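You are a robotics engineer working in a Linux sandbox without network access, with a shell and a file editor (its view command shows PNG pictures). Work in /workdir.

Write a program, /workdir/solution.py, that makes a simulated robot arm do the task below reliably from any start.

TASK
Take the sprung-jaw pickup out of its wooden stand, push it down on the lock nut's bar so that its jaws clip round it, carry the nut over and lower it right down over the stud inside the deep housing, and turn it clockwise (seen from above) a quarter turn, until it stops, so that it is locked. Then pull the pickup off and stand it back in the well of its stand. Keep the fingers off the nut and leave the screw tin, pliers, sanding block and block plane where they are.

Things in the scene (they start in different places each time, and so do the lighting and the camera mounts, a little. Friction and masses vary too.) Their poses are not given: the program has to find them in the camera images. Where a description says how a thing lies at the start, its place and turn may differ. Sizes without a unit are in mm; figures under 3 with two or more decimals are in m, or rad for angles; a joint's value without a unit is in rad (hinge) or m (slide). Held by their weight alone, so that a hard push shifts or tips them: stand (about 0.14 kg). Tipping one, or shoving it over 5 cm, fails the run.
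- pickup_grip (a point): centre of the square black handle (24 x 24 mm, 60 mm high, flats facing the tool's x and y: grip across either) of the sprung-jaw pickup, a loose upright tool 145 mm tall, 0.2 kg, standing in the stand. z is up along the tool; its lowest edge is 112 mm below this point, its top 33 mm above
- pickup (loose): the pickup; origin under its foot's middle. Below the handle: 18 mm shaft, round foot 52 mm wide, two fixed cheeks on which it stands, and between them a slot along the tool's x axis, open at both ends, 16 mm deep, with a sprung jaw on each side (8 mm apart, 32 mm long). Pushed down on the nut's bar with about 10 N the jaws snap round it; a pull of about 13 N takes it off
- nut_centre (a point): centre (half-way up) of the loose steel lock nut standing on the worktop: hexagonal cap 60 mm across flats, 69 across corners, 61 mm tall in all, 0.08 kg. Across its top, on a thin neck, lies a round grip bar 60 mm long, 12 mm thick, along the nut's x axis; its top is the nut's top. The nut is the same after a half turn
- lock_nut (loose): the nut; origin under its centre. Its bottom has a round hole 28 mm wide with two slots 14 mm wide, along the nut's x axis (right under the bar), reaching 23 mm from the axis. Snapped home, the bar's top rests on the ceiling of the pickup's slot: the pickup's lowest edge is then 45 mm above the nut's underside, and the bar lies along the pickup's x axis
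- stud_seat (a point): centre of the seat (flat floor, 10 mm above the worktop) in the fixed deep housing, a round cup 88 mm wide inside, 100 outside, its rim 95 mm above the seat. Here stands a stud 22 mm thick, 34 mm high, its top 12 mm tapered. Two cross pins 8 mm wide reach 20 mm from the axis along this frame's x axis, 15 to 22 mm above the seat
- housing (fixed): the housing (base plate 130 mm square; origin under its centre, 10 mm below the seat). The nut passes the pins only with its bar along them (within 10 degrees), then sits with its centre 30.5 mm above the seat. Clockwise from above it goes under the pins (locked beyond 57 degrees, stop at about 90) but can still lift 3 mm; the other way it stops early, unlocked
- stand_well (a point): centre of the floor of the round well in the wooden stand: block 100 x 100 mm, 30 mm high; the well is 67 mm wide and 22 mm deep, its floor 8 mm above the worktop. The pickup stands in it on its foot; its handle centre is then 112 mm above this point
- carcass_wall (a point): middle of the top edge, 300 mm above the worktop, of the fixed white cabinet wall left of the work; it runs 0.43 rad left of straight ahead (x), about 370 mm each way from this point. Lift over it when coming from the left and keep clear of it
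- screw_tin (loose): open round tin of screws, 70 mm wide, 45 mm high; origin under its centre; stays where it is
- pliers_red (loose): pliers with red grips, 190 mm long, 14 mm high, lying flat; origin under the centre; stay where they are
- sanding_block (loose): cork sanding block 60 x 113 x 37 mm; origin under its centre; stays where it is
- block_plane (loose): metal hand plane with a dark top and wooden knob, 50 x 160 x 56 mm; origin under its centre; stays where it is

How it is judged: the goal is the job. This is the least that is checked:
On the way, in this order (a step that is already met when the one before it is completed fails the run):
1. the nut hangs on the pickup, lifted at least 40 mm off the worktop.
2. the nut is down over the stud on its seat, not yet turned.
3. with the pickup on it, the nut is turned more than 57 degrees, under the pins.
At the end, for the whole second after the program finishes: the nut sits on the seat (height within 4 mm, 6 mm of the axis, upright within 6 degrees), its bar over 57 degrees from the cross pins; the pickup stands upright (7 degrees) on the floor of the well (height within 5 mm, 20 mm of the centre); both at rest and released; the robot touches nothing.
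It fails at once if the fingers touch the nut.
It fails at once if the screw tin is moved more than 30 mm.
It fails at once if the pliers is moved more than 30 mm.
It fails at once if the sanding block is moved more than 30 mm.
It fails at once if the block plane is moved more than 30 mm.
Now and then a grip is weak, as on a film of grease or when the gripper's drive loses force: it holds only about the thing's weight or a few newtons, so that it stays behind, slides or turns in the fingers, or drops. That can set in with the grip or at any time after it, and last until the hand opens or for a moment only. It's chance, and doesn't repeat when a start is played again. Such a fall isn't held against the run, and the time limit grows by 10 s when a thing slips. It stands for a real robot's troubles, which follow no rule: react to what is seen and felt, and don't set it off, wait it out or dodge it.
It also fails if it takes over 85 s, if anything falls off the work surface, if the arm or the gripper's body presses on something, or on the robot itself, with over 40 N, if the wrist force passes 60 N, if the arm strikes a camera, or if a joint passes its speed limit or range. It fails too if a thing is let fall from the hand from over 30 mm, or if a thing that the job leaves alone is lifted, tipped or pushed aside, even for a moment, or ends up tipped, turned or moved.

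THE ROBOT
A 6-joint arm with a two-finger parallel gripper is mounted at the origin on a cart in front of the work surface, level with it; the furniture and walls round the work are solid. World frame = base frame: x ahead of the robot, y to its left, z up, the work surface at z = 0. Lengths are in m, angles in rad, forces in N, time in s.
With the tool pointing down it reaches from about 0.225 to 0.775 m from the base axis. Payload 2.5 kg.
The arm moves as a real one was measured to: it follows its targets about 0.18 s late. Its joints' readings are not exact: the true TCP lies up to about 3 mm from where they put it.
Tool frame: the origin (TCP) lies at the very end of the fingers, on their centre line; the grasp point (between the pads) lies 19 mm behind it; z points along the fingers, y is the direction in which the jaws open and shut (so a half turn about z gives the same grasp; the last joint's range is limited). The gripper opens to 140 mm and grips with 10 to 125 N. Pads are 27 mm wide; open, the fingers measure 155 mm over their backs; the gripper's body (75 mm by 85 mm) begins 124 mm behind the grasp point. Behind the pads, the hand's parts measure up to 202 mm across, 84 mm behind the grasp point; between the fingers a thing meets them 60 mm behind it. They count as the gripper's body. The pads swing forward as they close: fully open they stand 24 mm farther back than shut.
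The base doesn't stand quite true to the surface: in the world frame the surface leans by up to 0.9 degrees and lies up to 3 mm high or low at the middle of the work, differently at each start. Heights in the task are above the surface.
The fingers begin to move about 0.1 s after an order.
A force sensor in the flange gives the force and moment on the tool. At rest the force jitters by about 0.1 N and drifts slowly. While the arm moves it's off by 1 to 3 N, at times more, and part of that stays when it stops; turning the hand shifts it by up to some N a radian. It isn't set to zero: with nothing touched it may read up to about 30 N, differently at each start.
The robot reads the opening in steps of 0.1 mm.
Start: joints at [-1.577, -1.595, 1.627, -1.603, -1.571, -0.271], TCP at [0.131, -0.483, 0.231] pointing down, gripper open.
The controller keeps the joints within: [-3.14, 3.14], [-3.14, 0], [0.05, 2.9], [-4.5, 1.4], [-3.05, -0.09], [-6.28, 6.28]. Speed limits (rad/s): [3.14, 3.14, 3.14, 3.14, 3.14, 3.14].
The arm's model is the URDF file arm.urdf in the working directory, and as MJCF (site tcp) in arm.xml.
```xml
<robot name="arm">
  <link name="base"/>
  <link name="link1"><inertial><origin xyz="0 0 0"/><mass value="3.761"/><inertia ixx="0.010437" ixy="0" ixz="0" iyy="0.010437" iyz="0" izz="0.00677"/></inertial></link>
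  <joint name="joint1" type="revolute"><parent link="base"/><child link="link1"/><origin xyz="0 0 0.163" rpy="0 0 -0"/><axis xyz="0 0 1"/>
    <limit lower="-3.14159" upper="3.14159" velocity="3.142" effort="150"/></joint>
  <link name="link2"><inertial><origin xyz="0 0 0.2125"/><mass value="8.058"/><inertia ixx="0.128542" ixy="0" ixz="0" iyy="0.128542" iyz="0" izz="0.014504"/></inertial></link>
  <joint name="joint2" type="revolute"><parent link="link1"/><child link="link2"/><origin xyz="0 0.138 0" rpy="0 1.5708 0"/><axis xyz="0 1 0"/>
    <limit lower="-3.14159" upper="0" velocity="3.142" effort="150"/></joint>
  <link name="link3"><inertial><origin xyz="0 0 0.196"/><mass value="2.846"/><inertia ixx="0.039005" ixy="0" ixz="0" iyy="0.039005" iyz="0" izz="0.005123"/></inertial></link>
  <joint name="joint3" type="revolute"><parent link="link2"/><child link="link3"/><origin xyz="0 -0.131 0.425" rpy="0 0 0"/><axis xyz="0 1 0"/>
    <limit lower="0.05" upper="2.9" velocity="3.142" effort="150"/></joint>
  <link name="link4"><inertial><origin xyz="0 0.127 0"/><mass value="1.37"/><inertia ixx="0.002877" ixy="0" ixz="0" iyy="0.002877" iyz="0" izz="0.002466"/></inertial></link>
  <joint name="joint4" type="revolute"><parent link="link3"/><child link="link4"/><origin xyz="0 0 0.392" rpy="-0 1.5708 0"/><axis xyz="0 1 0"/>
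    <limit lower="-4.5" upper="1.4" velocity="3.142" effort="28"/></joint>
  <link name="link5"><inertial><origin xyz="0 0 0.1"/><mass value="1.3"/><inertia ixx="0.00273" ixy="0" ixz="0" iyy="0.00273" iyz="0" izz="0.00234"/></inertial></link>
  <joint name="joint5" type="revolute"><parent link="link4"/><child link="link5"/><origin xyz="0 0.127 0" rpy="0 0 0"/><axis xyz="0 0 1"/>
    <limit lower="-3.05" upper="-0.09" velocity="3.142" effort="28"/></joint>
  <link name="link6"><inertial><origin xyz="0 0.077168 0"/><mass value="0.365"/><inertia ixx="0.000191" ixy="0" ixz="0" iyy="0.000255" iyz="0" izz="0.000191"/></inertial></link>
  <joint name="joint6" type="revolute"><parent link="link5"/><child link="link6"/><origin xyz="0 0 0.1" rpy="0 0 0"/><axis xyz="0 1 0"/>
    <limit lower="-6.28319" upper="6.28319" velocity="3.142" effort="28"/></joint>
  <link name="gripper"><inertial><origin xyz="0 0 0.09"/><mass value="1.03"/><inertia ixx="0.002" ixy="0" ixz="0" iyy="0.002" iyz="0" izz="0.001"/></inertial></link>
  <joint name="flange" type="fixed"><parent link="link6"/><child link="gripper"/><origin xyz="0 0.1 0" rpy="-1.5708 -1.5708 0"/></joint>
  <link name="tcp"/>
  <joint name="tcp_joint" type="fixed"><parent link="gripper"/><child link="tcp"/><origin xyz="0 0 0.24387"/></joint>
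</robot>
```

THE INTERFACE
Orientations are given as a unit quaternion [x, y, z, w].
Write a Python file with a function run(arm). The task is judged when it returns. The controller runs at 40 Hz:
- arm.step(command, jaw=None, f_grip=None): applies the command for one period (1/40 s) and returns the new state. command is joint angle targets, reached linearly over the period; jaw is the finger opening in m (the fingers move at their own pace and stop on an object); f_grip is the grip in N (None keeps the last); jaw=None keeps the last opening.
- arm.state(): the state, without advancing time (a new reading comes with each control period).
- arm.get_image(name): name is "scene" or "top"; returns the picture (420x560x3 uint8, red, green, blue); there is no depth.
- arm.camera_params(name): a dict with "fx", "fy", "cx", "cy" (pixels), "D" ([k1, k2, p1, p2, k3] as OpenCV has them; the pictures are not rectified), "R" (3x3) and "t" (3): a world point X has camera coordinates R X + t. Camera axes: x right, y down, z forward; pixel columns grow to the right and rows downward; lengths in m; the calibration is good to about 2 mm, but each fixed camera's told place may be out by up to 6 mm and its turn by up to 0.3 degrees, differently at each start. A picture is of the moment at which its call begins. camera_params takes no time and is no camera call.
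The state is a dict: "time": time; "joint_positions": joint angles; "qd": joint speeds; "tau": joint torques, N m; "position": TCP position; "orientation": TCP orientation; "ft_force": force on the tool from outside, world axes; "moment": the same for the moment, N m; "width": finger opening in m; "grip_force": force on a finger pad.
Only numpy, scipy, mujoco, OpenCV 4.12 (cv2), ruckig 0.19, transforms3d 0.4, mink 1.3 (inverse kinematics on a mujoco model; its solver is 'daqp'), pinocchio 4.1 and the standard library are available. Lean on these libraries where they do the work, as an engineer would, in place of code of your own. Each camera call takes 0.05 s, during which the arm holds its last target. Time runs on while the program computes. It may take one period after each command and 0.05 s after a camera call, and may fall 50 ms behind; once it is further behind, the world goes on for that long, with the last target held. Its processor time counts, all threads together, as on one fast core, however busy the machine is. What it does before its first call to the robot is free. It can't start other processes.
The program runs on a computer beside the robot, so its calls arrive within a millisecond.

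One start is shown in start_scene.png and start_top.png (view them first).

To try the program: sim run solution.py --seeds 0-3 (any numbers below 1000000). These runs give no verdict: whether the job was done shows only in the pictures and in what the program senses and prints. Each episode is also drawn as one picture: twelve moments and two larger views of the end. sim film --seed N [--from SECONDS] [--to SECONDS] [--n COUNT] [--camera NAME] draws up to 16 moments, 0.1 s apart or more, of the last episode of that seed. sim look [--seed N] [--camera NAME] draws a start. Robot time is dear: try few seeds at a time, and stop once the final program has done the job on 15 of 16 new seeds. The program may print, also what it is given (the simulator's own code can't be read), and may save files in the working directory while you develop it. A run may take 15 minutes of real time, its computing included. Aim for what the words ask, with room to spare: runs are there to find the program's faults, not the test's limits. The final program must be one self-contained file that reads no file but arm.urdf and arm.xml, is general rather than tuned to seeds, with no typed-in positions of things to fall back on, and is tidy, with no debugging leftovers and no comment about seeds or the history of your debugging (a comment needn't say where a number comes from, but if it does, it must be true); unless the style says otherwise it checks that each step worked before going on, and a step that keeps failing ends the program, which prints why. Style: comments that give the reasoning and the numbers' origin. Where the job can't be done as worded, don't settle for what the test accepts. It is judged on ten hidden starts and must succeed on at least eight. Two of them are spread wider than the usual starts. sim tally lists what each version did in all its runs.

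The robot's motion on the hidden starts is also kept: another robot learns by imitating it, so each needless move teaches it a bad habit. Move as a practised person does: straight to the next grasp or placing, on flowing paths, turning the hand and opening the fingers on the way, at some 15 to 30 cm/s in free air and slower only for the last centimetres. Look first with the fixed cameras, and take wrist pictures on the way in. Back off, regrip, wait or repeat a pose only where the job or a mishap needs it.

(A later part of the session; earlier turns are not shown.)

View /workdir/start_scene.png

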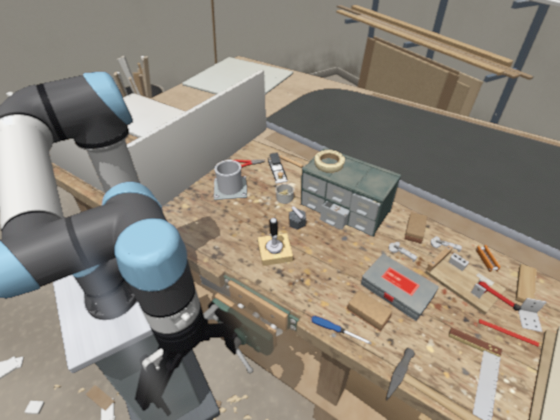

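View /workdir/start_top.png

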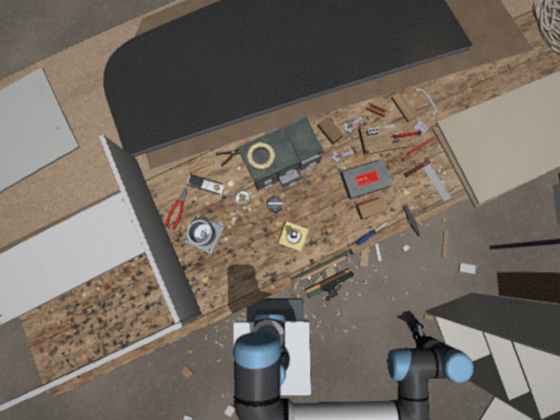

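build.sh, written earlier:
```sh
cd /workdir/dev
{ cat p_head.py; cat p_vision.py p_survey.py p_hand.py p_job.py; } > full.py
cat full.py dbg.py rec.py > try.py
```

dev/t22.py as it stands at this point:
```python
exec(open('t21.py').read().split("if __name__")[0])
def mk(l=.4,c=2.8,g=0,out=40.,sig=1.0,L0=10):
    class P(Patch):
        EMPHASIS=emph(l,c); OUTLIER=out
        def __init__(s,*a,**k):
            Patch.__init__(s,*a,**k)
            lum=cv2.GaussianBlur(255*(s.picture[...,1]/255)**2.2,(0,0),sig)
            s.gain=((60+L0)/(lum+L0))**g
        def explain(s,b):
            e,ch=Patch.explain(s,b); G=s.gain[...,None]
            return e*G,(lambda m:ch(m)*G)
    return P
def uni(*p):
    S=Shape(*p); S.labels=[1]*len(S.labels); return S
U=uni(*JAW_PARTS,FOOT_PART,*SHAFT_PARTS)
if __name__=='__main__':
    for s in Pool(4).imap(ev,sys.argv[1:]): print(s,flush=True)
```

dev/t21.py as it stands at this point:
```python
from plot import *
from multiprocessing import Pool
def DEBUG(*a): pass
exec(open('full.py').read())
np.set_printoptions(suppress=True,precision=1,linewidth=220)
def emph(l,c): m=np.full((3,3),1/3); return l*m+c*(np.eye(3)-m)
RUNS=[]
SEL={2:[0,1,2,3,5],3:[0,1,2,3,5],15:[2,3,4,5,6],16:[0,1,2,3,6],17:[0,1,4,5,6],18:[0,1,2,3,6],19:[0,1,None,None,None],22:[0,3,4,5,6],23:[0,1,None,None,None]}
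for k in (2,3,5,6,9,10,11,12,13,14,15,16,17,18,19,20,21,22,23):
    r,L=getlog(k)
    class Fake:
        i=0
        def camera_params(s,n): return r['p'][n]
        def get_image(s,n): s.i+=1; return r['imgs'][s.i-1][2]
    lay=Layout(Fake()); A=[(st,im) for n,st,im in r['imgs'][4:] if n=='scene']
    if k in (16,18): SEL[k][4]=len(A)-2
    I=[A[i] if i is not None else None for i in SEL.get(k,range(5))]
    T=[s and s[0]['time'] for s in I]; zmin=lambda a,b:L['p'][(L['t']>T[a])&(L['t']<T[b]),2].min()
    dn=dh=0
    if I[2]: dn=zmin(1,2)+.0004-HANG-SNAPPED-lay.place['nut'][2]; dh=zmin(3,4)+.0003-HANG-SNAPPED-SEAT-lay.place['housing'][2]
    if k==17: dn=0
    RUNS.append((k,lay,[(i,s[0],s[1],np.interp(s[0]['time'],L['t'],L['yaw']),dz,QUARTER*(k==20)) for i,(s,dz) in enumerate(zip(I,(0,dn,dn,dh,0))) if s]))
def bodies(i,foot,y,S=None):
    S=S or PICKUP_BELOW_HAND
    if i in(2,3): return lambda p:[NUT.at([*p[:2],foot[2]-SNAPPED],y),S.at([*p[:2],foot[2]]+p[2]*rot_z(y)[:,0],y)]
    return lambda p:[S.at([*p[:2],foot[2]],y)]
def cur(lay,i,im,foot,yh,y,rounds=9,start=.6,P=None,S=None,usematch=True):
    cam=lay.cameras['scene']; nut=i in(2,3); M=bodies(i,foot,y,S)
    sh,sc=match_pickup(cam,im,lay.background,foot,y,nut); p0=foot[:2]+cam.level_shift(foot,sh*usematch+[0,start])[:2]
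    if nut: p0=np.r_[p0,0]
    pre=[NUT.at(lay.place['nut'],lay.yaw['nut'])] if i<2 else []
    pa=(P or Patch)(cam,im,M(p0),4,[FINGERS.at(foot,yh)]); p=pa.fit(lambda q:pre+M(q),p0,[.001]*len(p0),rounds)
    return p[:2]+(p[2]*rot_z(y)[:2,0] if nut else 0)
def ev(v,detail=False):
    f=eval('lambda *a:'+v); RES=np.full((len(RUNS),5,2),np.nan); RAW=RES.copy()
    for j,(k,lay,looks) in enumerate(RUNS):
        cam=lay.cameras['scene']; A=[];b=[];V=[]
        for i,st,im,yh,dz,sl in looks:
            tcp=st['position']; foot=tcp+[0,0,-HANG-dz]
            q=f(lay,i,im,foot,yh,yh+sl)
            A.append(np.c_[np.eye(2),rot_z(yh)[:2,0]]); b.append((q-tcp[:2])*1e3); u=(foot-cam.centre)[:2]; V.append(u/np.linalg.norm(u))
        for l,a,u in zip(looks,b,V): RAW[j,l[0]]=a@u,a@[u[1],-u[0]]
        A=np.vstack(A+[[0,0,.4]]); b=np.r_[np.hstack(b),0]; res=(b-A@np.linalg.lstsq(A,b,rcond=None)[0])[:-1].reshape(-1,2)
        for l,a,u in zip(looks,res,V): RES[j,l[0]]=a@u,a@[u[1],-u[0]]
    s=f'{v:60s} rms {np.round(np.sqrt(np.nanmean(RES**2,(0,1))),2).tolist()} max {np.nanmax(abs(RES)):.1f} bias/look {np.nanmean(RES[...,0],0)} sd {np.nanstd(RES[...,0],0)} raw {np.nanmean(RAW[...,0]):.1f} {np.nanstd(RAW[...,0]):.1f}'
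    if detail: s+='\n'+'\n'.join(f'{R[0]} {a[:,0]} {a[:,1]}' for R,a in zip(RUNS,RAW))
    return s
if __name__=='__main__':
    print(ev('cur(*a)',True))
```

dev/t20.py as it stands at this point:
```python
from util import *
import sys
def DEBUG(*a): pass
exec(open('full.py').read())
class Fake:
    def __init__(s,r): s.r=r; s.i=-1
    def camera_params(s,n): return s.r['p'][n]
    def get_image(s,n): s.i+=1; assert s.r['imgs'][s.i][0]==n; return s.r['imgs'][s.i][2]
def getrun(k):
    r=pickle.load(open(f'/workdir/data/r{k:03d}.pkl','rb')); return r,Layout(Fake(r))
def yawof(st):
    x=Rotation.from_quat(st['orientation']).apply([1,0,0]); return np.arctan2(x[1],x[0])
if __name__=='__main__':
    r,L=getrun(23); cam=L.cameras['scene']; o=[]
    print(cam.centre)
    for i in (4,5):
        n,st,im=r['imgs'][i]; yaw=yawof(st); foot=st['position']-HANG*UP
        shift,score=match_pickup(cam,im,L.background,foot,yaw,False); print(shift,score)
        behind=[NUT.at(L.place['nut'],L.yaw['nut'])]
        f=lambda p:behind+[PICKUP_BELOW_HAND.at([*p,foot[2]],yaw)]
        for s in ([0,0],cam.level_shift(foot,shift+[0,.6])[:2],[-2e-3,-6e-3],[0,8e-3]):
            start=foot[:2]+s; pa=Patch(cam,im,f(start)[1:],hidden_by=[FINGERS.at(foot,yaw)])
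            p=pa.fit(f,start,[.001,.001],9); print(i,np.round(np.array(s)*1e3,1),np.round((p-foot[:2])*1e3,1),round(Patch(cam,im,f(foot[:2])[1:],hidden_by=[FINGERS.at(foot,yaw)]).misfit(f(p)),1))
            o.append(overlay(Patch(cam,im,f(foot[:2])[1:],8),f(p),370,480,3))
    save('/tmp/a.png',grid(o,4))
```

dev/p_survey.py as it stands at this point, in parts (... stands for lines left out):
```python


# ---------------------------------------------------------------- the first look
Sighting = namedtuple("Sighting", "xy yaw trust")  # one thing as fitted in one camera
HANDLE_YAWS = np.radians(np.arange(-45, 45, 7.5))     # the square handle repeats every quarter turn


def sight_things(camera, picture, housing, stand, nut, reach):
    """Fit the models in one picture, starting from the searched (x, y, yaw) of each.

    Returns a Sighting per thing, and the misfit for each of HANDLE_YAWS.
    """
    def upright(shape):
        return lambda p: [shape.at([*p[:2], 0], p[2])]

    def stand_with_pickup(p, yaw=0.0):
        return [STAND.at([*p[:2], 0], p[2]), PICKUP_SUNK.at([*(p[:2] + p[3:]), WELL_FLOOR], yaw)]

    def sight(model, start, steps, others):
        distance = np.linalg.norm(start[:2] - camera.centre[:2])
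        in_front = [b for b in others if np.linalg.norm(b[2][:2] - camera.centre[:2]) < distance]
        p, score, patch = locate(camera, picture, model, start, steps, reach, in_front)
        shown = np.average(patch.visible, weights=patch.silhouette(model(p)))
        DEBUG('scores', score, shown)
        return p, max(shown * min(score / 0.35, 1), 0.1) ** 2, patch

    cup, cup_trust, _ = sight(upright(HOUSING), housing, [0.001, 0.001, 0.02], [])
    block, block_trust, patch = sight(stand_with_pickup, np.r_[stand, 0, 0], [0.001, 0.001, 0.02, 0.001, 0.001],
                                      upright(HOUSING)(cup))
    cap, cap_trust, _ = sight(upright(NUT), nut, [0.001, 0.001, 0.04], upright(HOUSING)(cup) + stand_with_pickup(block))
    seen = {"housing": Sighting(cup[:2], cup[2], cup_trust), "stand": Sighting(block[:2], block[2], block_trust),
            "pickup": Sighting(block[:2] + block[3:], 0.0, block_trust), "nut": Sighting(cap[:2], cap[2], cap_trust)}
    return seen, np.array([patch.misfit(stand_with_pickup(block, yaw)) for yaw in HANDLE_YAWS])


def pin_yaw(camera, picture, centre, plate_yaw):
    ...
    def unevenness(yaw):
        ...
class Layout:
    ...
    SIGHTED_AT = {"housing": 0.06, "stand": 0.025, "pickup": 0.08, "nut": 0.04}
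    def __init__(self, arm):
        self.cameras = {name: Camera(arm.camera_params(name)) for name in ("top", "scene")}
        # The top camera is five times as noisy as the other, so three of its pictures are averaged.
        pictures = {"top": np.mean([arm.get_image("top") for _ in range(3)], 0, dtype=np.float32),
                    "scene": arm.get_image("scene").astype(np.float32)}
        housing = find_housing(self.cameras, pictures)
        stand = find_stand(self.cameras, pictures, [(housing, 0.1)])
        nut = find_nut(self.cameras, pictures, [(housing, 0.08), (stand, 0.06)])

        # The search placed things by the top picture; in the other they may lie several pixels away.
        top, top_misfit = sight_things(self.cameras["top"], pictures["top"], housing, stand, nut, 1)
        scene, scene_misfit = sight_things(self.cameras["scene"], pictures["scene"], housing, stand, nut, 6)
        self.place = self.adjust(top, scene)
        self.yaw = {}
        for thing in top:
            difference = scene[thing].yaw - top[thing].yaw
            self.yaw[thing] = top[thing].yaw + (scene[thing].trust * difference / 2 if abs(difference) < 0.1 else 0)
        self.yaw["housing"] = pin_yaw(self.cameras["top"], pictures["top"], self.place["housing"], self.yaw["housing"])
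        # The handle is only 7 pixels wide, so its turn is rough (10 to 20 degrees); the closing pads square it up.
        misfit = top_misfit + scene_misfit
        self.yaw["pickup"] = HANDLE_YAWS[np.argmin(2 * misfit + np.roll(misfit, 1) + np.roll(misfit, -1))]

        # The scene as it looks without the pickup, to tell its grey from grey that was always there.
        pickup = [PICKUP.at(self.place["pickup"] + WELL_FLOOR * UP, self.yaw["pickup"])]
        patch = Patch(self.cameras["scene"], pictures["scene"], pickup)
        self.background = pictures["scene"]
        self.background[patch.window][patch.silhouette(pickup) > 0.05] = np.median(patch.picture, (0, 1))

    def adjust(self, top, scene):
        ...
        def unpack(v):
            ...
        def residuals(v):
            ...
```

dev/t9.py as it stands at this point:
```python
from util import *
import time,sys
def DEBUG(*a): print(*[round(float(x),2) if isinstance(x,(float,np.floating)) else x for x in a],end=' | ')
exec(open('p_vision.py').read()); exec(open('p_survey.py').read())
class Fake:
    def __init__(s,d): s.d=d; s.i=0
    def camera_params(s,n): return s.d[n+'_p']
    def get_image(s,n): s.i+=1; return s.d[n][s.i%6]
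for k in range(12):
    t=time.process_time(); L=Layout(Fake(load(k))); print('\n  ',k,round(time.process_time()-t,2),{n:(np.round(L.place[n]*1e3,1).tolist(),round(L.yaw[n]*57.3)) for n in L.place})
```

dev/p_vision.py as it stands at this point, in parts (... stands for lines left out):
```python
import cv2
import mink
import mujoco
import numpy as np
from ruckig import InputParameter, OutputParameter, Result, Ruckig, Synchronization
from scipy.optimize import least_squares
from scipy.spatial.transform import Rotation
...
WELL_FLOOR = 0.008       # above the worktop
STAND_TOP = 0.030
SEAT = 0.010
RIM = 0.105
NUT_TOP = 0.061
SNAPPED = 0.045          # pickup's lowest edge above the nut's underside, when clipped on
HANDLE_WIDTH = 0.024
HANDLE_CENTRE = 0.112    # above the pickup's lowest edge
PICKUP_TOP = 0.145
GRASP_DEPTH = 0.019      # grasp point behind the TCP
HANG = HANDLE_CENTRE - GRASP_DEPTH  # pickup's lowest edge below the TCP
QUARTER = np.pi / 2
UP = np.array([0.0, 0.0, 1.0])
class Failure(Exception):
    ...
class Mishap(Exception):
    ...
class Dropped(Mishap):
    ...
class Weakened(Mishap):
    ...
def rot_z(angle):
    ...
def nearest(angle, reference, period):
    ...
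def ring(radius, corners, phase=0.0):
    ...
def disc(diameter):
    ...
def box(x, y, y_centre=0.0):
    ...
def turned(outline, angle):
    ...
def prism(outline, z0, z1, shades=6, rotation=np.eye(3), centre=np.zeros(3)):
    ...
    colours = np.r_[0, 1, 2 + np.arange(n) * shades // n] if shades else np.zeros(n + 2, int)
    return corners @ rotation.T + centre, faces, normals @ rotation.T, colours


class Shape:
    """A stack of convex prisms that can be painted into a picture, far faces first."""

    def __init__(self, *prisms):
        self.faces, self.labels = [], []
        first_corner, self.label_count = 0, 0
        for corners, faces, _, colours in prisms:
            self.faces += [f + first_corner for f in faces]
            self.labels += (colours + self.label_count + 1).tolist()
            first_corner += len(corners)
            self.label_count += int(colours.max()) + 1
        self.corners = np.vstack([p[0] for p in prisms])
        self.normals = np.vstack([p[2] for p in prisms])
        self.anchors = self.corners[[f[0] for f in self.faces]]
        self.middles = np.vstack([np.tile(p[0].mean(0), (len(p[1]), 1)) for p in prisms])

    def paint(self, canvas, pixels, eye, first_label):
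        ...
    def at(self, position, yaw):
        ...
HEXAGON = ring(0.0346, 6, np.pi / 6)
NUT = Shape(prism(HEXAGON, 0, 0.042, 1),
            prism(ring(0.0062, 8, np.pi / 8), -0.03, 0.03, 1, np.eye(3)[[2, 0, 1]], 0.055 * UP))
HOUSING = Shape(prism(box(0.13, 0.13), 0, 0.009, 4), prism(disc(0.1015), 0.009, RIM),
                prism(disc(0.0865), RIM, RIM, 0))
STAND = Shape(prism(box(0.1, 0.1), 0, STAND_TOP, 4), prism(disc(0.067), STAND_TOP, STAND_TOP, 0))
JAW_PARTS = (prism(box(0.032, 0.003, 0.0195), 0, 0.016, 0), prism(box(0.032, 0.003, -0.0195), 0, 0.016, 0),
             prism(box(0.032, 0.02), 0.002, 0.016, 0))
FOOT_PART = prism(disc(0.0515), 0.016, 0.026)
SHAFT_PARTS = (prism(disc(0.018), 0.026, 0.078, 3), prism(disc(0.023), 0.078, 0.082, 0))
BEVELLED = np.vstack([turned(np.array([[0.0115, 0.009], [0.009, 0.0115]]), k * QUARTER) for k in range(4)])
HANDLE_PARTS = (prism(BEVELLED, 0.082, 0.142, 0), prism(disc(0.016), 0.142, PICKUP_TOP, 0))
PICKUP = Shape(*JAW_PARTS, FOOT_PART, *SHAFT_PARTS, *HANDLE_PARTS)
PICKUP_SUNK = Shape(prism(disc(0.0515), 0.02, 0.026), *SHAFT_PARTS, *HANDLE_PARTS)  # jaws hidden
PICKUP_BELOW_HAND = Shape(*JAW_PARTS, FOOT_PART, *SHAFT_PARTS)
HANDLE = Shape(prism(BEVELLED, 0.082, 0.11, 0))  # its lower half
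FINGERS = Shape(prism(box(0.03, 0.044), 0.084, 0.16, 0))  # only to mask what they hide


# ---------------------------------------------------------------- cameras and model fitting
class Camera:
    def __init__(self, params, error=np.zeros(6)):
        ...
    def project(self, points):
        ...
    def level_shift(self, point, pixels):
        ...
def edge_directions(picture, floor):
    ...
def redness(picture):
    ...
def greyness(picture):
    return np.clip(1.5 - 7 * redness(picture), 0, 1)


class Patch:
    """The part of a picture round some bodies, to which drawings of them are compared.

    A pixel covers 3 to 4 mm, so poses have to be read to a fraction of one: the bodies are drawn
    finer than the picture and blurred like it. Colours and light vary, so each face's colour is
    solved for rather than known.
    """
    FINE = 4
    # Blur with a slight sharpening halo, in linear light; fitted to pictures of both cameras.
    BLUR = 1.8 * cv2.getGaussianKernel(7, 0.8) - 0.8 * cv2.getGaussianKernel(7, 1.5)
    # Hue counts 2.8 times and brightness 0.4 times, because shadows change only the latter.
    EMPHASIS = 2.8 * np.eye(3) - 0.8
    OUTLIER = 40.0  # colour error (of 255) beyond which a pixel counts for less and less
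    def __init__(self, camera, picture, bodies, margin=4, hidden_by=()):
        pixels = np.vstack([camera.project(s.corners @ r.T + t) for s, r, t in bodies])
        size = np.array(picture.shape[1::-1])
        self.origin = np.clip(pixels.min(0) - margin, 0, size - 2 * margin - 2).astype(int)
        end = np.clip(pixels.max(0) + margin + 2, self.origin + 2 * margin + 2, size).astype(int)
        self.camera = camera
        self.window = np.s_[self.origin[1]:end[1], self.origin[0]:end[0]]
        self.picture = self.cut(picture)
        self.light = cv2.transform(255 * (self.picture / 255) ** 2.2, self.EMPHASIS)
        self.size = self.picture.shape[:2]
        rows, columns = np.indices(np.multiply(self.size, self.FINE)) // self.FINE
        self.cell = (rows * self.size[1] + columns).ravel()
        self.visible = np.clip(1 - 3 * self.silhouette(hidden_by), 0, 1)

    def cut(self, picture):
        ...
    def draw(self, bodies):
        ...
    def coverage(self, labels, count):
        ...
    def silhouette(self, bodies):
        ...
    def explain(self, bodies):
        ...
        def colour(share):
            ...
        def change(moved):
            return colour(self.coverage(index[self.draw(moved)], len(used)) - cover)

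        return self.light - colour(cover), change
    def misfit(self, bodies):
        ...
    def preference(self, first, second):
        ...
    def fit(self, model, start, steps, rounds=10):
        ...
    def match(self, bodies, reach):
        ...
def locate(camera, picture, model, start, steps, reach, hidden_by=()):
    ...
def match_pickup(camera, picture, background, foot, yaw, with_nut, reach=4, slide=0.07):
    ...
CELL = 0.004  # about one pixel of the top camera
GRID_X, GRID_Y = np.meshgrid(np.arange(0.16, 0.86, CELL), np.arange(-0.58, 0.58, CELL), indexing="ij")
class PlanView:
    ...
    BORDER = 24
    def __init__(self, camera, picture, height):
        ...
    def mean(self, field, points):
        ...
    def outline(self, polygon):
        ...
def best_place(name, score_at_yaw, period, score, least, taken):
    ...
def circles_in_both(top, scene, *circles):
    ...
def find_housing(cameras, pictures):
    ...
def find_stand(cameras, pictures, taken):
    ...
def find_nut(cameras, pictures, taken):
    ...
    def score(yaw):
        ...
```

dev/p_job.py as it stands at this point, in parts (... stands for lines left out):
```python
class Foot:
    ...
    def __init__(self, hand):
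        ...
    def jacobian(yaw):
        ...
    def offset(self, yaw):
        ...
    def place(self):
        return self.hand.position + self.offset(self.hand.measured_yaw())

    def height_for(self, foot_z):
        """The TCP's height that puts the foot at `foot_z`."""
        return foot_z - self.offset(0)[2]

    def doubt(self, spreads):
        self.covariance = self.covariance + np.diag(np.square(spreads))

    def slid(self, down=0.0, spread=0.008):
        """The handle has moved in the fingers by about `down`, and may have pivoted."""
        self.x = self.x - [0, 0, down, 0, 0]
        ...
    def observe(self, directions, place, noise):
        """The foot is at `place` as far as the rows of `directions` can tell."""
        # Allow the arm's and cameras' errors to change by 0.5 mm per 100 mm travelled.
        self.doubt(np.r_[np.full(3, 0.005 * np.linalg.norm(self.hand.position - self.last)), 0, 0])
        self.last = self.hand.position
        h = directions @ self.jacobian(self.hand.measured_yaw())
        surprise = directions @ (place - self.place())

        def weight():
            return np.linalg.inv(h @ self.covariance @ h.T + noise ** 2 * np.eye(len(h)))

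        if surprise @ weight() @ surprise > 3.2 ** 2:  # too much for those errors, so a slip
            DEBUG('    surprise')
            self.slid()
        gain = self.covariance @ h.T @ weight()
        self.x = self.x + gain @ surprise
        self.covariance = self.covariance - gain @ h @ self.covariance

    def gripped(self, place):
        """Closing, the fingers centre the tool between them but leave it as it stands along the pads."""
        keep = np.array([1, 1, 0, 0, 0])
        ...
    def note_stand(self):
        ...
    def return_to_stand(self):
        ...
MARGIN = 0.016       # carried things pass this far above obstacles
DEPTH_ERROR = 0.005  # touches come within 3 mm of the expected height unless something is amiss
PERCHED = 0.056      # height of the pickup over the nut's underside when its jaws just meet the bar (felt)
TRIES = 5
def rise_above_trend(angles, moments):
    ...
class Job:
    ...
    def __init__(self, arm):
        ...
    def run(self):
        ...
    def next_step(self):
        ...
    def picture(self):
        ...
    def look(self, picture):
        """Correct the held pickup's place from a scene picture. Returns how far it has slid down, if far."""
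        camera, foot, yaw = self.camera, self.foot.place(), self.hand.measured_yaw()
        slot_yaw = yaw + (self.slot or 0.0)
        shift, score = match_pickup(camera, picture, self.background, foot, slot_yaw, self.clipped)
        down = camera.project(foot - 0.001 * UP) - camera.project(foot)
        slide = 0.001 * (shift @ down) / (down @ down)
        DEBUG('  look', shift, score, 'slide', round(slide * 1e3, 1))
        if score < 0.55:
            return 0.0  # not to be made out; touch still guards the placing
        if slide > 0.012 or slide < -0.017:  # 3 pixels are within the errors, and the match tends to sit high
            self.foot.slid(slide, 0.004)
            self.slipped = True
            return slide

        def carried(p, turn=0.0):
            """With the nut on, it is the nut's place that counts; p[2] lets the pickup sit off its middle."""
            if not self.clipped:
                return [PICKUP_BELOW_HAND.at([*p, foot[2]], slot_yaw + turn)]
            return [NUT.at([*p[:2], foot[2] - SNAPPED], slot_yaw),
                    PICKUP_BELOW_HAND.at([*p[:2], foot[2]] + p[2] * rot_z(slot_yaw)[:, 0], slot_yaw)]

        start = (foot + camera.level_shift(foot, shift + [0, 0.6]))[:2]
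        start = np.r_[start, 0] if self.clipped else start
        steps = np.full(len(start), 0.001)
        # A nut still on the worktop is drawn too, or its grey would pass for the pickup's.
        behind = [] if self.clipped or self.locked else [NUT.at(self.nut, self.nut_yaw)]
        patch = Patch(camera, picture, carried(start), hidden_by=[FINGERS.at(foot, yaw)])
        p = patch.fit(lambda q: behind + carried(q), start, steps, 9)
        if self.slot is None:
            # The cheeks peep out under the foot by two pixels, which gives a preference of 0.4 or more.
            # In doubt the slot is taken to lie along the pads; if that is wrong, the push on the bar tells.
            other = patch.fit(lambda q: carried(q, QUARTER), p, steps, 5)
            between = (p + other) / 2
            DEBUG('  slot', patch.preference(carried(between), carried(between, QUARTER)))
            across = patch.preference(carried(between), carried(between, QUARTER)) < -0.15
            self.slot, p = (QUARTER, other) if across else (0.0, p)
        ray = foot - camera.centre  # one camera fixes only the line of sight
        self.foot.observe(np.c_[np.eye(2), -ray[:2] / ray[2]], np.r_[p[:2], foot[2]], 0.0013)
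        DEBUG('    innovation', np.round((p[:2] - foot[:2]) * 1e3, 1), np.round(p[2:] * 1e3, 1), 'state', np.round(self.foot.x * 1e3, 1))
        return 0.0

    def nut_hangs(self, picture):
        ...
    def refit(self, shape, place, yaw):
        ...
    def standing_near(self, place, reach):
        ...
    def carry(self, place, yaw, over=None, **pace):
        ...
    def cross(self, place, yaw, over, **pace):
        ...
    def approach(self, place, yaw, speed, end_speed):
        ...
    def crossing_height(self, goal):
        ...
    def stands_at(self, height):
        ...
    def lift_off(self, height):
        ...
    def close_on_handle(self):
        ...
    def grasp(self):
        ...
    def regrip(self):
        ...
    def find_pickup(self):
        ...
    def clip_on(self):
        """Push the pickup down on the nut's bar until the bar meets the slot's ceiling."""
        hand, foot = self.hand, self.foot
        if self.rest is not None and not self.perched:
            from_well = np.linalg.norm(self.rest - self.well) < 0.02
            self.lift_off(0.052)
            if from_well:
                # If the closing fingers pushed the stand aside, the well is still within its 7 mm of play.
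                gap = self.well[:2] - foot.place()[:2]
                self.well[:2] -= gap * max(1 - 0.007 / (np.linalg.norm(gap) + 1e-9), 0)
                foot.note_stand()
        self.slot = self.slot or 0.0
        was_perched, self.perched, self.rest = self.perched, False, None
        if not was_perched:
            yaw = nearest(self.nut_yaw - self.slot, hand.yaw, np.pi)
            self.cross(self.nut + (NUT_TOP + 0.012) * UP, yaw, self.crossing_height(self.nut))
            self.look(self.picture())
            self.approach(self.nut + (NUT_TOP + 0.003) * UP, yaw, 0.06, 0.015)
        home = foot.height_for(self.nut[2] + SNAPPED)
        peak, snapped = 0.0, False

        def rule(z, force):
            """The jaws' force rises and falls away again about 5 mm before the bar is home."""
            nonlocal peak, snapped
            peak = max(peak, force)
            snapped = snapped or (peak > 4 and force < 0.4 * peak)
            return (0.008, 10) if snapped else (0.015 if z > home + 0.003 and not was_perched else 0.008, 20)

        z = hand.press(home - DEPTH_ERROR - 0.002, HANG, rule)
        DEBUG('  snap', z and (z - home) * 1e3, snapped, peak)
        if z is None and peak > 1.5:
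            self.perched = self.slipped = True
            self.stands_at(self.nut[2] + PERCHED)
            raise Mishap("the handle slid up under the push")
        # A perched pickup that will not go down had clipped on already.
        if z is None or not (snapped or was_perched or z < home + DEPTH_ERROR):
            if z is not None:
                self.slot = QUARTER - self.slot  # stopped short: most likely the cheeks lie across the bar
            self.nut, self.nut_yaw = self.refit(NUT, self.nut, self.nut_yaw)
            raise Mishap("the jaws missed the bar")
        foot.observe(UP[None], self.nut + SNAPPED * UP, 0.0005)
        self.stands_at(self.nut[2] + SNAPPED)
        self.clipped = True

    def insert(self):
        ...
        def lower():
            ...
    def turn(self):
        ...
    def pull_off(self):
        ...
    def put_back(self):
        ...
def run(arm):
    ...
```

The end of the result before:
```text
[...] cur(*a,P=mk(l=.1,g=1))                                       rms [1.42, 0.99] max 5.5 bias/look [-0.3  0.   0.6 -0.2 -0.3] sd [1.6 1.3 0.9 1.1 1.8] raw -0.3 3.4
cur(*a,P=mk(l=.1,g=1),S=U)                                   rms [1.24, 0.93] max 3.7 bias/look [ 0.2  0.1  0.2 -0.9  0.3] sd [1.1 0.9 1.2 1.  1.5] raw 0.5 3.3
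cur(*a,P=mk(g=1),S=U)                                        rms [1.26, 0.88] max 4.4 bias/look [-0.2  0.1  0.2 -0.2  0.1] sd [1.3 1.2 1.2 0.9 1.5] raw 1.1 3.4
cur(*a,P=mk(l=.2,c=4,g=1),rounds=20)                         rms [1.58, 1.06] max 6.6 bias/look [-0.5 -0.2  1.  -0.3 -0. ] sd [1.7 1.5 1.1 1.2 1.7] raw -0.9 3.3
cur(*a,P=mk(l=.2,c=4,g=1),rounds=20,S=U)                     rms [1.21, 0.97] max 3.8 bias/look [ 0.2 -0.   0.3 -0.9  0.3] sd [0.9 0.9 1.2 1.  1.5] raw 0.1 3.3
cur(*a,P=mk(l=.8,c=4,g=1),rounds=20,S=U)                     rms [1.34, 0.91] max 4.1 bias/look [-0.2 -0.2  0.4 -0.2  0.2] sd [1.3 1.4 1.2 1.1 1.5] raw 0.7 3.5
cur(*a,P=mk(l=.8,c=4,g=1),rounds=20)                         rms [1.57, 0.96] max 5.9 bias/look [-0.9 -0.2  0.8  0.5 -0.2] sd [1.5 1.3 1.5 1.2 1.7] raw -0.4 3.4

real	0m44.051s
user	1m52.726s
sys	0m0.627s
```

```bash
cd /workdir/dev && export OPENBLAS_NUM_THREADS=1 && cat > t23.py <<'E'
exec(open('t22.py').read().split("if __name__")[0])
def evd(v): return ev(v,True).split('\n')
if __name__=='__main__':
    R=Pool(4).map(evd,sys.argv[1:])
    for r in R: print(r[0])
    for rows in list(zip(*R))[1:]: print(rows[0].split()[0].ljust(3),' | '.join(''.join(f'{float(x):6.1f}' for x in s.split('[')[1].split(']')[0].split()) for s in rows))
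E
python3 t23.py "cur(*a)" "cur(*a,P=mk(l=.1,g=1),S=U)" "cur(*a,P=mk(l=.2,c=4,g=1),rounds=20,S=U)" "cur(*a,P=mk(l=.2,c=4,g=1),rounds=20,S=U,usematch=False,start=0)"
```

```text
Traceback (most recent call last):
  File "/workdir/dev/t23.py", line 1, in <module>
    exec(open('t22.py').read().split("if __name__")[0])
    ~~~~^^^^^^^^^^^^^^^^^^^^^^^^^^^^^^^^^^^^^^^^^^^^^^^
  File "<string>", line 1
    exec(open('t21.py').read().split("
                                     ^
SyntaxError: unterminated string literal (detected at line 1)
```

```bash
cd /workdir/dev && export OPENBLAS_NUM_THREADS=1 && sed -i '1s/.*/exec(open("t22.py").read().rsplit("if __name__",1)[0])/' t23.py && python3 t23.py "cur(*a)" "cur(*a,P=mk(l=.1,g=1),S=U)" "cur(*a,P=mk(l=.2,c=4,g=1),rounds=20,S=U)" "cur(*a,P=mk(l=.2,c=4,g=1),rounds=20,S=U,usematch=False,start=0)"
```

```text
cur(*a)                                                      rms [1.24, 0.97] max 5.1 bias/look [-0.5  0.2  0.6 -0.3 -0.2] sd [1.2 1.1 1.  0.9 1.6] raw 0.1 3.3
cur(*a,P=mk(l=.1,g=1),S=U)                                   rms [1.24, 0.93] max 3.7 bias/look [ 0.2  0.1  0.2 -0.9  0.3] sd [1.1 0.9 1.2 1.  1.5] raw 0.5 3.3
cur(*a,P=mk(l=.2,c=4,g=1),rounds=20,S=U)                     rms [1.21, 0.97] max 3.8 bias/look [ 0.2 -0.   0.3 -0.9  0.3] sd [0.9 0.9 1.2 1.  1.5] raw 0.1 3.3
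cur(*a,P=mk(l=.2,c=4,g=1),rounds=20,S=U,usematch=False,start=0) rms [1.27, 0.96] max 4.5 bias/look [ 0.3 -0.   0.4 -1.   0.2] sd [1.  0.8 1.3 1.  1.6] raw 0.1 3.2
2      1.3   0.8   2.7   2.4   4.4 |    1.9   1.6   1.4   2.6   5.5 |    1.3   0.5   1.5   1.8   5.3 |    1.4   2.2   1.5   1.6   5.4
3      0.1   2.9   2.5   0.9   4.4 |    2.5   3.5   2.3   0.9   9.3 |    2.1   3.3   1.7   0.5   9.1 |    2.6   3.2   1.7   0.4   8.7
5     -5.3  -4.3  -3.6  -6.4  -9.4 |   -4.0  -3.7  -3.3  -8.7  -8.7 |   -4.2  -4.9  -4.2  -7.4  -9.3 |   -4.1  -5.0  -4.0  -8.0  -9.4
6     -1.2   1.8   1.3  -2.9  -7.6 |   -0.1   1.8   1.5  -2.8  -6.9 |   -0.5   1.1   0.8  -3.1  -6.4 |   -0.7   0.9   0.8  -3.5  -6.4
9      0.9   0.8   1.0   0.3   0.6 |    2.2   1.3   0.9   0.0   4.0 |    2.0   0.7   0.4  -0.7   3.5 |    2.0   0.8   0.3  -0.6   1.9
10    -3.5  -4.2  -3.0  -4.3  -3.9 |   -2.2  -4.5  -1.4  -4.7  -3.9 |   -2.6  -4.7  -1.5  -5.1  -3.7 |   -2.5  -4.7  -1.4  -5.2  -3.6
11     0.9   0.7   1.2   0.4   1.1 |    2.2   1.3   1.1  -0.1   3.0 |    1.8   0.7   0.5  -0.7   2.8 |    1.9   0.5   0.3  -0.7   1.1
12    -1.5  -4.5  -0.5  -5.1  -0.2 |   -1.8  -4.2  -0.4  -3.8   0.6 |   -2.1  -4.6  -0.8  -6.0   0.3 |   -2.1  -4.6  -0.8  -6.2   0.3
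13    -5.1  -0.7  -2.5  -1.9   7.5 |   -2.0  -1.7  -3.2  -2.4   7.8 |   -2.6  -1.9  -3.5  -3.0   7.5 |   -2.7  -2.0  -3.3  -2.5   7.0
14     2.3   1.3   2.2  -0.0   4.3 |    4.3   1.8   1.7   0.1   4.4 |    3.1   0.5   1.6  -0.4   4.0 |    3.0   0.1   1.6  -0.3   4.1
15     2.6   2.9   2.1   3.1   6.0 |    2.2   3.2   1.3   1.9   6.4 |    1.8   1.9   1.4   1.5   6.1 |    1.3   2.0   1.5   1.2   6.1
16     1.4   5.7   5.6   3.5  -5.9 |    5.2   5.0   5.5   2.7  -2.4 |    4.3   4.8   5.1   2.1  -3.1 |    4.4   4.8   5.2   2.0  -3.0
17     0.2   0.6   1.8   3.0   0.9 |    0.9   0.8   1.3   3.3   0.7 |    0.5   0.4   0.7   3.0   0.4 |    0.5   0.5   0.7   2.8   0.4
18    -1.8  -1.6  -2.4  -2.5   0.8 |   -2.2  -0.2  -2.7  -1.7   4.8 |   -2.2  -0.6  -3.1  -3.0   4.0 |   -2.4  -0.6  -1.0  -3.0   3.9
19     0.3  -1.5   nan   nan   nan |    1.0  -0.6   nan   nan   nan |    0.6  -1.3   nan   nan   nan |    0.7  -1.5   nan   nan   nan
20     6.0   4.0   5.6   0.5  -2.3 |    6.4   3.3   5.4   0.6  -0.5 |    5.9   2.9   5.4   0.2  -1.0 |    5.9   3.0   5.4   0.3  -1.8
21    -0.3   1.5   1.7   0.5   2.3 |    0.1   2.8   2.0  -1.3   3.0 |   -0.1   1.7   1.2  -0.8   2.4 |   -0.1   1.8   1.3  -0.6   2.5
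22    -1.8   0.1   1.3  -2.4  -2.1 |   -1.6   0.8  -0.4  -3.7  -0.2 |   -1.9   0.0  -0.9  -3.9  -1.2 |   -1.8  -0.0  -0.8  -4.4  -0.6
23    -5.3   7.7   nan   nan   nan |   -1.9  -0.0   nan   nan   nan |   -2.4   2.1   nan   nan   nan |    0.2   0.4   nan   nan   nan
```

```bash
cd /workdir/dev && export OPENBLAS_NUM_THREADS=1 && sed -i "s/for i,(s,dz) in enumerate(zip(I,(0,dn,dn,dh,0))) if s\]/for i,(s,dz) in enumerate(zip(I,(0,dn,dn,dh))) if s]/" t21.py && python3 -W ignore t22.py "cur(*a)" "cur(*a,S=U)" "cur(*a,S=U,rounds=15)" "cur(*a,P=mk(l=.2,c=4,g=1),rounds=20,S=U)" "cur(*a,P=mk(l=.2,c=4,g=1),rounds=12,S=U)" "cur(*a,P=mk(l=.2,c=4,g=.5),rounds=12,S=U)" "cur(*a,P=mk(l=.2,c=4,g=0),rounds=12,S=U)" "cur(*a,P=mk(l=.4,c=2.8,g=.5),rounds=12,S=U)"  "cur(*a,P=mk(l=.4,c=2.8,g=1),rounds=12,S=U)" "cur(*a,P=mk(l=.4,c=4,g=.7),rounds=12,S=U)" "cur(*a,P=mk(l=.4,c=4,g=.7,out=20),rounds=12,S=U)" "cur(*a,P=mk(l=.4,c=4,g=.7,out=80),rounds=12,S=U)" "cur(*a,P=mk(l=.4,c=4,g=.7),rounds=12,S=U,usematch=.5,start=.3)" "cur(*a,P=mk(l=.4,c=4,g=.7),rounds=12,S=U,usematch=0,start=0)" "cur(*a,rounds=12,S=U,usematch=0,start=0)" "cur(*a,rounds=12,S=U,usematch=.5,start=.3)"
```

```text
cur(*a)                                                      rms [1.09, 0.88] max 3.3 bias/look [-0.4  0.2  0.6 -0.4  nan] sd [1.2 1.  0.8 1.  nan] raw 0.1 3.0
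cur(*a,S=U)                                                  rms [1.25, 0.89] max 3.6 bias/look [-0.1  0.6  0.3 -1.   nan] sd [0.9 1.2 1.  1.2 nan] raw 0.9 2.9
cur(*a,S=U,rounds=15)                                        rms [1.39, 1.03] max 4.7 bias/look [-0.   0.7  0.4 -1.2  nan] sd [1.  1.2 1.2 1.5 nan] raw 0.9 3.1
cur(*a,P=mk(l=.2,c=4,g=1),rounds=20,S=U)                     rms [1.02, 0.91] max 3.2 bias/look [ 0.3  0.1  0.4 -0.9  nan] sd [0.7 0.8 1.  1.  nan] raw -0.2 2.8
cur(*a,P=mk(l=.2,c=4,g=1),rounds=12,S=U)                     rms [1.07, 0.81] max 3.2 bias/look [ 0.4  0.1  0.4 -1.   nan] sd [0.8 0.8 1.  1.1 nan] raw -0.1 2.9
cur(*a,P=mk(l=.2,c=4,g=.5),rounds=12,S=U)                    rms [1.13, 0.91] max 3.5 bias/look [ 0.4  0.4  0.2 -1.1  nan] sd [0.7 0.9 1.1 1.1 nan] raw -0.2 2.9
cur(*a,P=mk(l=.2,c=4,g=0),rounds=12,S=U)                     rms [1.18, 1.02] max 4.2 bias/look [ 0.2  0.4  0.4 -1.2  nan] sd [0.8 0.8 1.1 1.2 nan] raw -0.0 3.0
cur(*a,P=mk(l=.4,c=2.8,g=.5),rounds=12,S=U)                  rms [1.13, 0.88] max 3.0 bias/look [-0.   0.4  0.3 -0.8  nan] sd [0.9 1.  1.  1.1 nan] raw 0.3 3.0
cur(*a,P=mk(l=.4,c=2.8,g=1),rounds=12,S=U)                   rms [1.09, 0.84] max 3.2 bias/look [-0.1  0.1  0.5 -0.5  nan] sd [1.  1.1 1.  1.1 nan] raw 0.4 3.0
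cur(*a,P=mk(l=.4,c=4,g=.7),rounds=12,S=U)                    rms [1.03, 0.83] max 3.2 bias/look [ 0.1  0.2  0.5 -0.9  nan] sd [0.8 0.8 1.  1.1 nan] raw 0.1 2.8
cur(*a,P=mk(l=.4,c=4,g=.7,out=20),rounds=12,S=U)             rms [0.98, 0.79] max 2.9 bias/look [ 0.1  0.2  0.1 -0.6  nan] sd [0.8 0.8 1.  1.1 nan] raw 0.3 2.9
cur(*a,P=mk(l=.4,c=4,g=.7,out=80),rounds=12,S=U)             rms [1.04, 0.97] max 3.2 bias/look [ 0.2  0.3  0.4 -1.   nan] sd [0.8 0.8 1.  1.  nan] raw 0.0 2.9
cur(*a,P=mk(l=.4,c=4,g=.7),rounds=12,S=U,usematch=.5,start=.3) rms [1.02, 0.8] max 3.0 bias/look [ 0.1  0.2  0.4 -0.9  nan] sd [0.7 0.8 1.  1.  nan] raw 0.2 2.8
cur(*a,P=mk(l=.4,c=4,g=.7),rounds=12,S=U,usematch=0,start=0) rms [0.99, 0.9] max 3.0 bias/look [ 0.2  0.2  0.4 -0.9  nan] sd [0.8 0.7 0.9 1.  nan] raw 0.1 2.7
cur(*a,rounds=12,S=U,usematch=0,start=0)                     rms [1.15, 1.03] max 3.9 bias/look [ 0.1  0.4  0.5 -1.1  nan] sd [0.8 0.8 1.  1.3 nan] raw 0.2 2.8
cur(*a,rounds=12,S=U,usematch=.5,start=.3)                   rms [1.23, 1.0] max 3.7 bias/look [-0.   0.6  0.4 -1.1  nan] sd [0.9 0.9 1.1 1.3 nan] raw 0.3 2.9
```

```bash
cd /workdir/dev && export OPENBLAS_NUM_THREADS=1 && cat > t24.py <<'E'
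exec(open("t22.py").read().rsplit("if __name__",1)[0])
P0=Patch
class FG:
    def __init__(s,d): s.d=d; s.i=0
    def camera_params(s,n): return s.d[n+'_p']
    def get_image(s,n): s.i+=1; return s.d[n][s.i%6]
class FR:
    def __init__(s,r): s.r=r; s.i=-1
    def camera_params(s,n): return s.r['p'][n]
    def get_image(s,n): s.i+=1; return s.r['imgs'][s.i][2]
SRC=[(FG,load(k)) for k in range(12)]+[(FR,pickle.load(open(f'/workdir/data/r{k:03d}.pkl','rb'))) for k in range(16,24)]
def mk2(l=.4,c=2.8,g=0,out=40.,L0=10):
    class P(P0):
        EMPHASIS=emph(l,c); OUTLIER=out
        def __init__(s,*a,**k):
            P0.__init__(s,*a,**k)
            lum=cv2.GaussianBlur(255*(s.picture[...,1]/255)**2.2,(0,0),1.)
            s.gain=((60+L0)/(lum+L0))**g
        def explain(s,b):
            e,ch=P0.explain(s,b); G=s.gain[...,None]
            return e*G,(lambda m:ch(m)*G)
    return P
def sv(v):
    global Patch,DEBUG
    Patch=eval(v); C=[]; Y=[]; O=[]; PY=[]
    def DEBUG(*a):
        if a[0]=='adjust': C.append(a[1])
    _st=sight_things
    for F,d in SRC:
        S=[]
        globals()['sight_things']=lambda *a:(S.append(_st(*a)),S[-1])[1]
        L=Layout(F(d)); Y.append([np.degrees(S[0][0][t].yaw-S[1][0][t].yaw) for t in('housing','stand','nut')]); PY.append(np.degrees(L.yaw['pickup']))
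    globals()['sight_things']=_st
    return f'{v:36s} cost {np.mean(C):.1f} max {max(C)} yaw rms {np.sqrt(np.mean(np.square(Y),0))} max {np.abs(Y).max(0)}\n   {np.round(PY)}'
if __name__=='__main__':
    for s in Pool(4).imap(sv,sys.argv[1:]): print(s,flush=True)
E
python3 t24.py "mk2()" "mk2(c=4,g=.7,out=20)" "mk2(c=4,g=.7,out=30)" "mk2(c=2.8,g=.7,out=30)"; python3 -W ignore t22.py "cur(*a,P=mk(l=.4,c=4,g=.7,out=30),rounds=12,S=U,usematch=0,start=0)" "cur(*a,P=mk(l=.4,c=2.8,g=.7,out=30),rounds=12,S=U,usematch=0,start=0)" "cur(*a,P=mk(l=.4,c=4,g=.7,out=20),rounds=12,S=U,usematch=0,start=0)" "cur(*a,P=mk(l=.4,c=4,g=.7,out=20),rounds=9,S=U,usematch=0,start=0)"
```

```text
mk2()                                cost 6.8 max 14.1 yaw rms [0.6 0.7 2.1] max [1.4 1.9 4.7]
   [  0.   7. -22. -15. -22. -22. -45. -38.  -7. -22. -15. -15.  30. -45. -22. -45. -38.   7. -38. -30.]
mk2(c=4,g=.7,out=20)                 cost 7.4 max 14.5 yaw rms [0.6 0.6 2.3] max [1.3 1.1 4.4]
   [  0.   7. -30.  -7. -22. -22. -45. -38.  -7. -22. -22. -15.  30. -45. -22. -45. -38.   0. -38. -30.]
mk2(c=4,g=.7,out=30)                 cost 7.5 max 15.5 yaw rms [0.5 0.7 2.5] max [1.2 1.9 4.7]
   [  0.   7. -30. -15. -22. -22. -45. -38.  -7. -30. -22. -15.  30. -45. -22. -45. -38.   7. -38. -30.]
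mk2(c=2.8,g=.7,out=30)               cost 7.2 max 14.5 yaw rms [0.5 0.8 2.3] max [1.3 2.1 5.2]
   [  0.   7. -30. -15. -22. -22. -45. -38. -15. -30. -15. -15.  30. -45. -22. -45. -38.   7. -38. -30.]
cur(*a,P=mk(l=.4,c=4,g=.7,out=30),rounds=12,S=U,usematch=0,start=0) rms [1.01, 0.82] max 3.1 bias/look [ 0.2  0.2  0.5 -0.9  nan] sd [0.8 0.7 0.9 1.1 nan] raw 0.1 2.7
cur(*a,P=mk(l=.4,c=2.8,g=.7,out=30),rounds=12,S=U,usematch=0,start=0) rms [0.98, 0.88] max 2.8 bias/look [ 0.1  0.1  0.4 -0.7  nan] sd [0.8 0.8 0.9 1.1 nan] raw 0.3 2.7
cur(*a,P=mk(l=.4,c=4,g=.7,out=20),rounds=12,S=U,usematch=0,start=0) rms [0.89, 0.78] max 3.0 bias/look [ 0.1  0.1  0.3 -0.6  nan] sd [0.7 0.7 0.7 1.  nan] raw 0.2 2.6
cur(*a,P=mk(l=.4,c=4,g=.7,out=20),rounds=9,S=U,usematch=0,start=0) rms [0.83, 0.78] max 2.7 bias/look [ 0.1  0.1  0.2 -0.5  nan] sd [0.7 0.7 0.7 1.  nan] raw 0.6 2.4
```

```bash
cd /workdir/dev && export OPENBLAS_NUM_THREADS=1 && cat ed.py && cp p_vision.py p_vision_old.py && python3 - <<'E'
def sub(f,a,b):
    s=open(f).read(); assert s.count(a)==1,(f,a,s.count(a)); open(f,'w').write(s.replace(a,b))
V='p_vision.py'; J='p_job.py'
sub(V,'''    def __init__(self, *prisms):
        self.faces, self.labels = [], []''','''    def __init__(self, *prisms, plain=False):
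        """`plain`: all faces share one colour, so that only the outline counts."""
        self.faces, self.labels = [], []''')
sub(V,'''        self.corners = np.vstack([p[0] for p in prisms])''','''        if plain:
            self.labels = [1] * len(self.labels)
        self.corners = np.vstack([p[0] for p in prisms])''')
sub(V,'''PICKUP_BELOW_HAND = Shape(*JAW_PARTS, FOOT_PART, *SHAFT_PARTS)''','''# The hand's shadow falls across these parts and would pass for the edges between their faces.
PICKUP_BELOW_HAND = Shape(*JAW_PARTS, FOOT_PART, *SHAFT_PARTS, plain=True)''')
sub(V,'''    # Hue counts 2.8 times and brightness 0.4 times, because shadows change only the latter.
    EMPHASIS = 2.8 * np.eye(3) - 0.8
    OUTLIER = 40.0''','''    # Hue counts 4 times and brightness 0.4 times, because shadows change only the latter.
    EMPHASIS = 4 * np.eye(3) - 1.2
    OUTLIER = 20.0''')
sub(V,'''        self.light = cv2.transform(255 * (self.picture / 255) ** 2.2, self.EMPHASIS)
''','''        linear = 255 * (self.picture / 255) ** 2.2
        self.light = cv2.transform(linear, self.EMPHASIS)
        # Errors are scaled to the local brightness, or highlights would drown the edges in the shade.
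        self.gain = (70 / (cv2.GaussianBlur(linear[..., 1], (0, 0), 1.0)[..., None] + 10)) ** 0.7
''')
sub(V,'''            return colour(self.coverage(index[self.draw(moved)], len(used)) - cover)

        return self.light - colour(cover), change''','''            return self.gain * colour(self.coverage(index[self.draw(moved)], len(used)) - cover)

        return self.gain * (self.light - colour(cover)), change''')
sub(J,'''        if surprise @ weight() @ surprise > 3.2 ** 2:  # too much for those errors, so a slip
            DEBUG('    surprise')
            self.slid()
''','''        if surprise @ weight() @ surprise > 3.2 ** 2:  # too much for those errors, so a slip
            DEBUG('    surprise')
            # A tool that seems to have risen in free air can only have pivoted; a touch is believed.
            self.slid(spread=0.008 if len(h) == 1 or h[:, 2] @ surprise < 0 else 0.0)
''')
sub(J,'''        if slide > 0.012 or slide < -0.017:  # 3 pixels are within the errors, and the match tends to sit high
''','''        # Up to 3 pixels are within the errors. Upwards it can have gone only in a push that failed.
        if slide > 0.012 or (slide < -0.012 and self.foot.height_in_doubt):
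''')
sub(J,'''        start = (foot + camera.level_shift(foot, shift + [0, 0.6]))[:2]
''','''        # The prediction is a better start than the match, except for what exceeds the match's own error.
        start = (foot + camera.level_shift(foot, shift - np.clip(shift, [-1, -2], 1)))[:2]
''')
sub(J,'''    def doubt(self, spreads):''','''    @property
    def height_in_doubt(self):
        return self.covariance[2, 2] > 0.003 ** 2

    def doubt(self, spreads):''')
sub(J,'''            if z is not None:
                self.slot = QUARTER - self.slot  # stopped short: most likely the cheeks lie across the bar
''','''            if z is not None:
                self.slot = QUARTER - self.slot  # stopped short: most likely the cheeks lie across the bar
                foot.slid()
''')
E
sh build.sh && cat > t25.py <<'E'
exec(open("t21.py").read().rsplit("if __name__",1)[0].replace("(0,dn,dn,dh)","(0,dn,dn,dh,0)"))
import time
def new(lay,i,im,foot,yh,y,off=np.zeros(3)):
    foot=foot+off
    cam=lay.cameras['scene']; nut=i in(2,3); M=bodies(i,foot,y)
    sh,sc=match_pickup(cam,im,lay.background,foot,y,nut); p0=foot[:2]+cam.level_shift(foot,sh-np.clip(sh,[-1,-2],1))[:2]
    if nut: p0=np.r_[p0,0]
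    pre=[NUT.at(lay.place['nut'],lay.yaw['nut'])] if i<2 else []
    pa=Patch(cam,im,M(p0),4,[FINGERS.at(foot,yh)]); p=pa.fit(lambda q:pre+M(q),p0,[.001]*len(p0),9)
    return p[:2]+(p[2]*rot_z(y)[:2,0] if nut else 0)
if __name__=='__main__':
    for s in Pool(4).imap(ev,["new(*a)","new(*a,np.array([0,.004,0]))","new(*a,np.array([0,-.004,0]))","new(*a,np.array([.005,0,0]))"]): print(s)
    print(ev("new(*a)",True))
    for k,lay,looks in RUNS:
        i,st,im,yh,dz,sl=looks[0]; cam=lay.cameras['scene']; foot=st['position']-HANG*UP; out=[]
        for y in (yh+sl,yh+sl+QUARTER):
            car=lambda p,t=0:[PICKUP_BELOW_HAND.at([*p,foot[2]],y+t)]
            pa=Patch(cam,im,car(foot[:2]),4,[FINGERS.at(foot,yh)]); pre=[NUT.at(lay.place['nut'],lay.yaw['nut'])]
            p=pa.fit(lambda q:pre+car(q),foot[:2],[.001]*2,9); o=pa.fit(lambda q:car(q,QUARTER),p,[.001]*2,5); b=(p+o)/2
            out.append(round(pa.preference(car(b),car(b,QUARTER)),2))
        print(k,out,end=' ')
E
python3 -W ignore t25.py
```

```text
def sub(s,a,b):
    assert a in s,a
    return s.replace(a,b)
def between(s,a,b,new):
    i=s.index(a); j=s.index(b,i); return s[:i]+new+s[j:]
new(*a)                                                      rms [1.02, 0.86] max 3.3 bias/look [ 0.1  0.1  0.2 -0.7  0.2] sd [1.  0.8 0.8 0.9 1.3] raw 0.7 3.0
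new(*a,np.array([0,.004,0]))                                 rms [0.92, 0.84] max 2.7 bias/look [ 0.   0.3 -0.  -0.7  0.4] sd [1.  0.7 0.7 0.9 0.9] raw 1.2 3.0
new(*a,np.array([0,-.004,0]))                                rms [1.12, 0.9] max 3.6 bias/look [ 0.1  0.1  0.  -0.6  0.3] sd [1.  1.1 0.9 1.  1.4] raw 0.5 3.1
new(*a,np.array([.005,0,0]))                                 rms [1.05, 0.94] max 3.8 bias/look [ 0.   0.3  0.1 -0.7  0.2] sd [0.9 0.8 0.9 0.9 1.4] raw 0.9 3.0
new(*a)                                                      rms [1.02, 0.86] max 3.3 bias/look [ 0.1  0.1  0.2 -0.7  0.2] sd [1.  0.8 0.8 0.9 1.3] raw 0.7 3.0
2 [1.2 2.6 2.1 0.8 5.4] [-2.5 -2.9 -2.2 -0.8 -2.7]
3 [1.3 3.5 2.8 1.3 8.1] [ 0.1 -2.8 -2.6 -1.5  1.6]
5 [-3.3 -4.1 -4.4 -6.2 -8.2] [2.  2.4 2.5 2.6 0.4]
6 [ 0.   1.8  1.7 -1.6 -5.2] [-0.7 -3.5 -3.1  1.1 -4.6]
9 [2.3 1.7 1.  0.2 2.9] [-0.6 -0.2  0.7  0.3  0.2]
10 [-2.  -3.8 -1.2 -4.2 -3. ] [ 0.6  0.9  0.5  1.2 -0.4]
11 [2.2 1.8 1.1 0.4 2.5] [-0.7 -0.1  1.   0.3  0.1]
12 [-1.8 -4.1 -0.7 -3.5  0.5] [ 0.6 -1.4 -0.3  1.7  0.5]
13 [-2.  -1.1 -2.4 -1.5  5.7] [ 0.5 -0.8 -0.2 -1.   4.3]
14 [4.2 2.  2.9 0.2 5.5] [-0.6 -2.4 -3.  -2.3  0.1]
15 [2.4 3.8 3.1 2.4 6.8] [ 0.1 -1.2 -1.3  0.1 -0.4]
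16 [ 5.   6.   5.7  2.7 -2.5] [-3.5 -4.  -3.5 -4.3 -4. ]
17 [0.9 1.2 1.5 3.4 1. ] [-0.3  0.6 -1.2 -0.7 -0.8]
18 [-1.   0.1 -0.7 -1.9  2.7] [-0.3 -1.6 -2.1 -1.6  0.3]
19 [ 0.8 -1.1  nan  nan  nan] [0.8 2.2 nan nan nan]
20 [ 5.9  3.8  4.5  0.7 -0.2] [-0.9 -4.  -3.3 -4.  -0.4]
21 [0.1 1.6 1.4 1.5 2.8] [0.9 1.  0.6 2.3 0.7]
22 [-1.7  1.2  0.2 -2.8 -0.5] [-0.3  2.1  2.2  1.6  0.2]
23 [-0.1  0.7  nan  nan  nan] [1.4 1.7 nan nan nan]
2 [np.float64(0.63), np.float64(-0.6)] 3 [np.float64(0.61), np.float64(-0.58)] 5 [np.float64(0.85), np.float64(-0.82)] 6 [np.float64(0.59), np.float64(-0.38)] 9 [np.float64(0.77), np.float64(-0.74)] 10 [np.float64(0.68), np.float64(-0.68)] 11 [np.float64(0.77), np.float64(-0.72)] 12 [np.float64(0.74), np.float64(-0.74)] 13 [np.float64(0.63), np.float64(-0.61)] 14 [np.float64(0.78), np.float64(-0.76)] 15 [np.float64(0.73), np.float64(-0.7)] 16 [np.float64(0.84), np.float64(-0.83)] 17 [np.float64(0.89), np.float64(-0.87)] 18 [np.float64(0.94), np.float64(-0.94)] 19 [np.float64(0.88), np.float64(-0.84)] 20 [np.float64(0.82), np.float64(-0.56)] 21 [np.float64(0.9), np.float64(-0.9)] 22 [np.float64(0.69), np.float64(-0.69)] 23 [np.float64(0.83), np.float64(-0.61)]
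```

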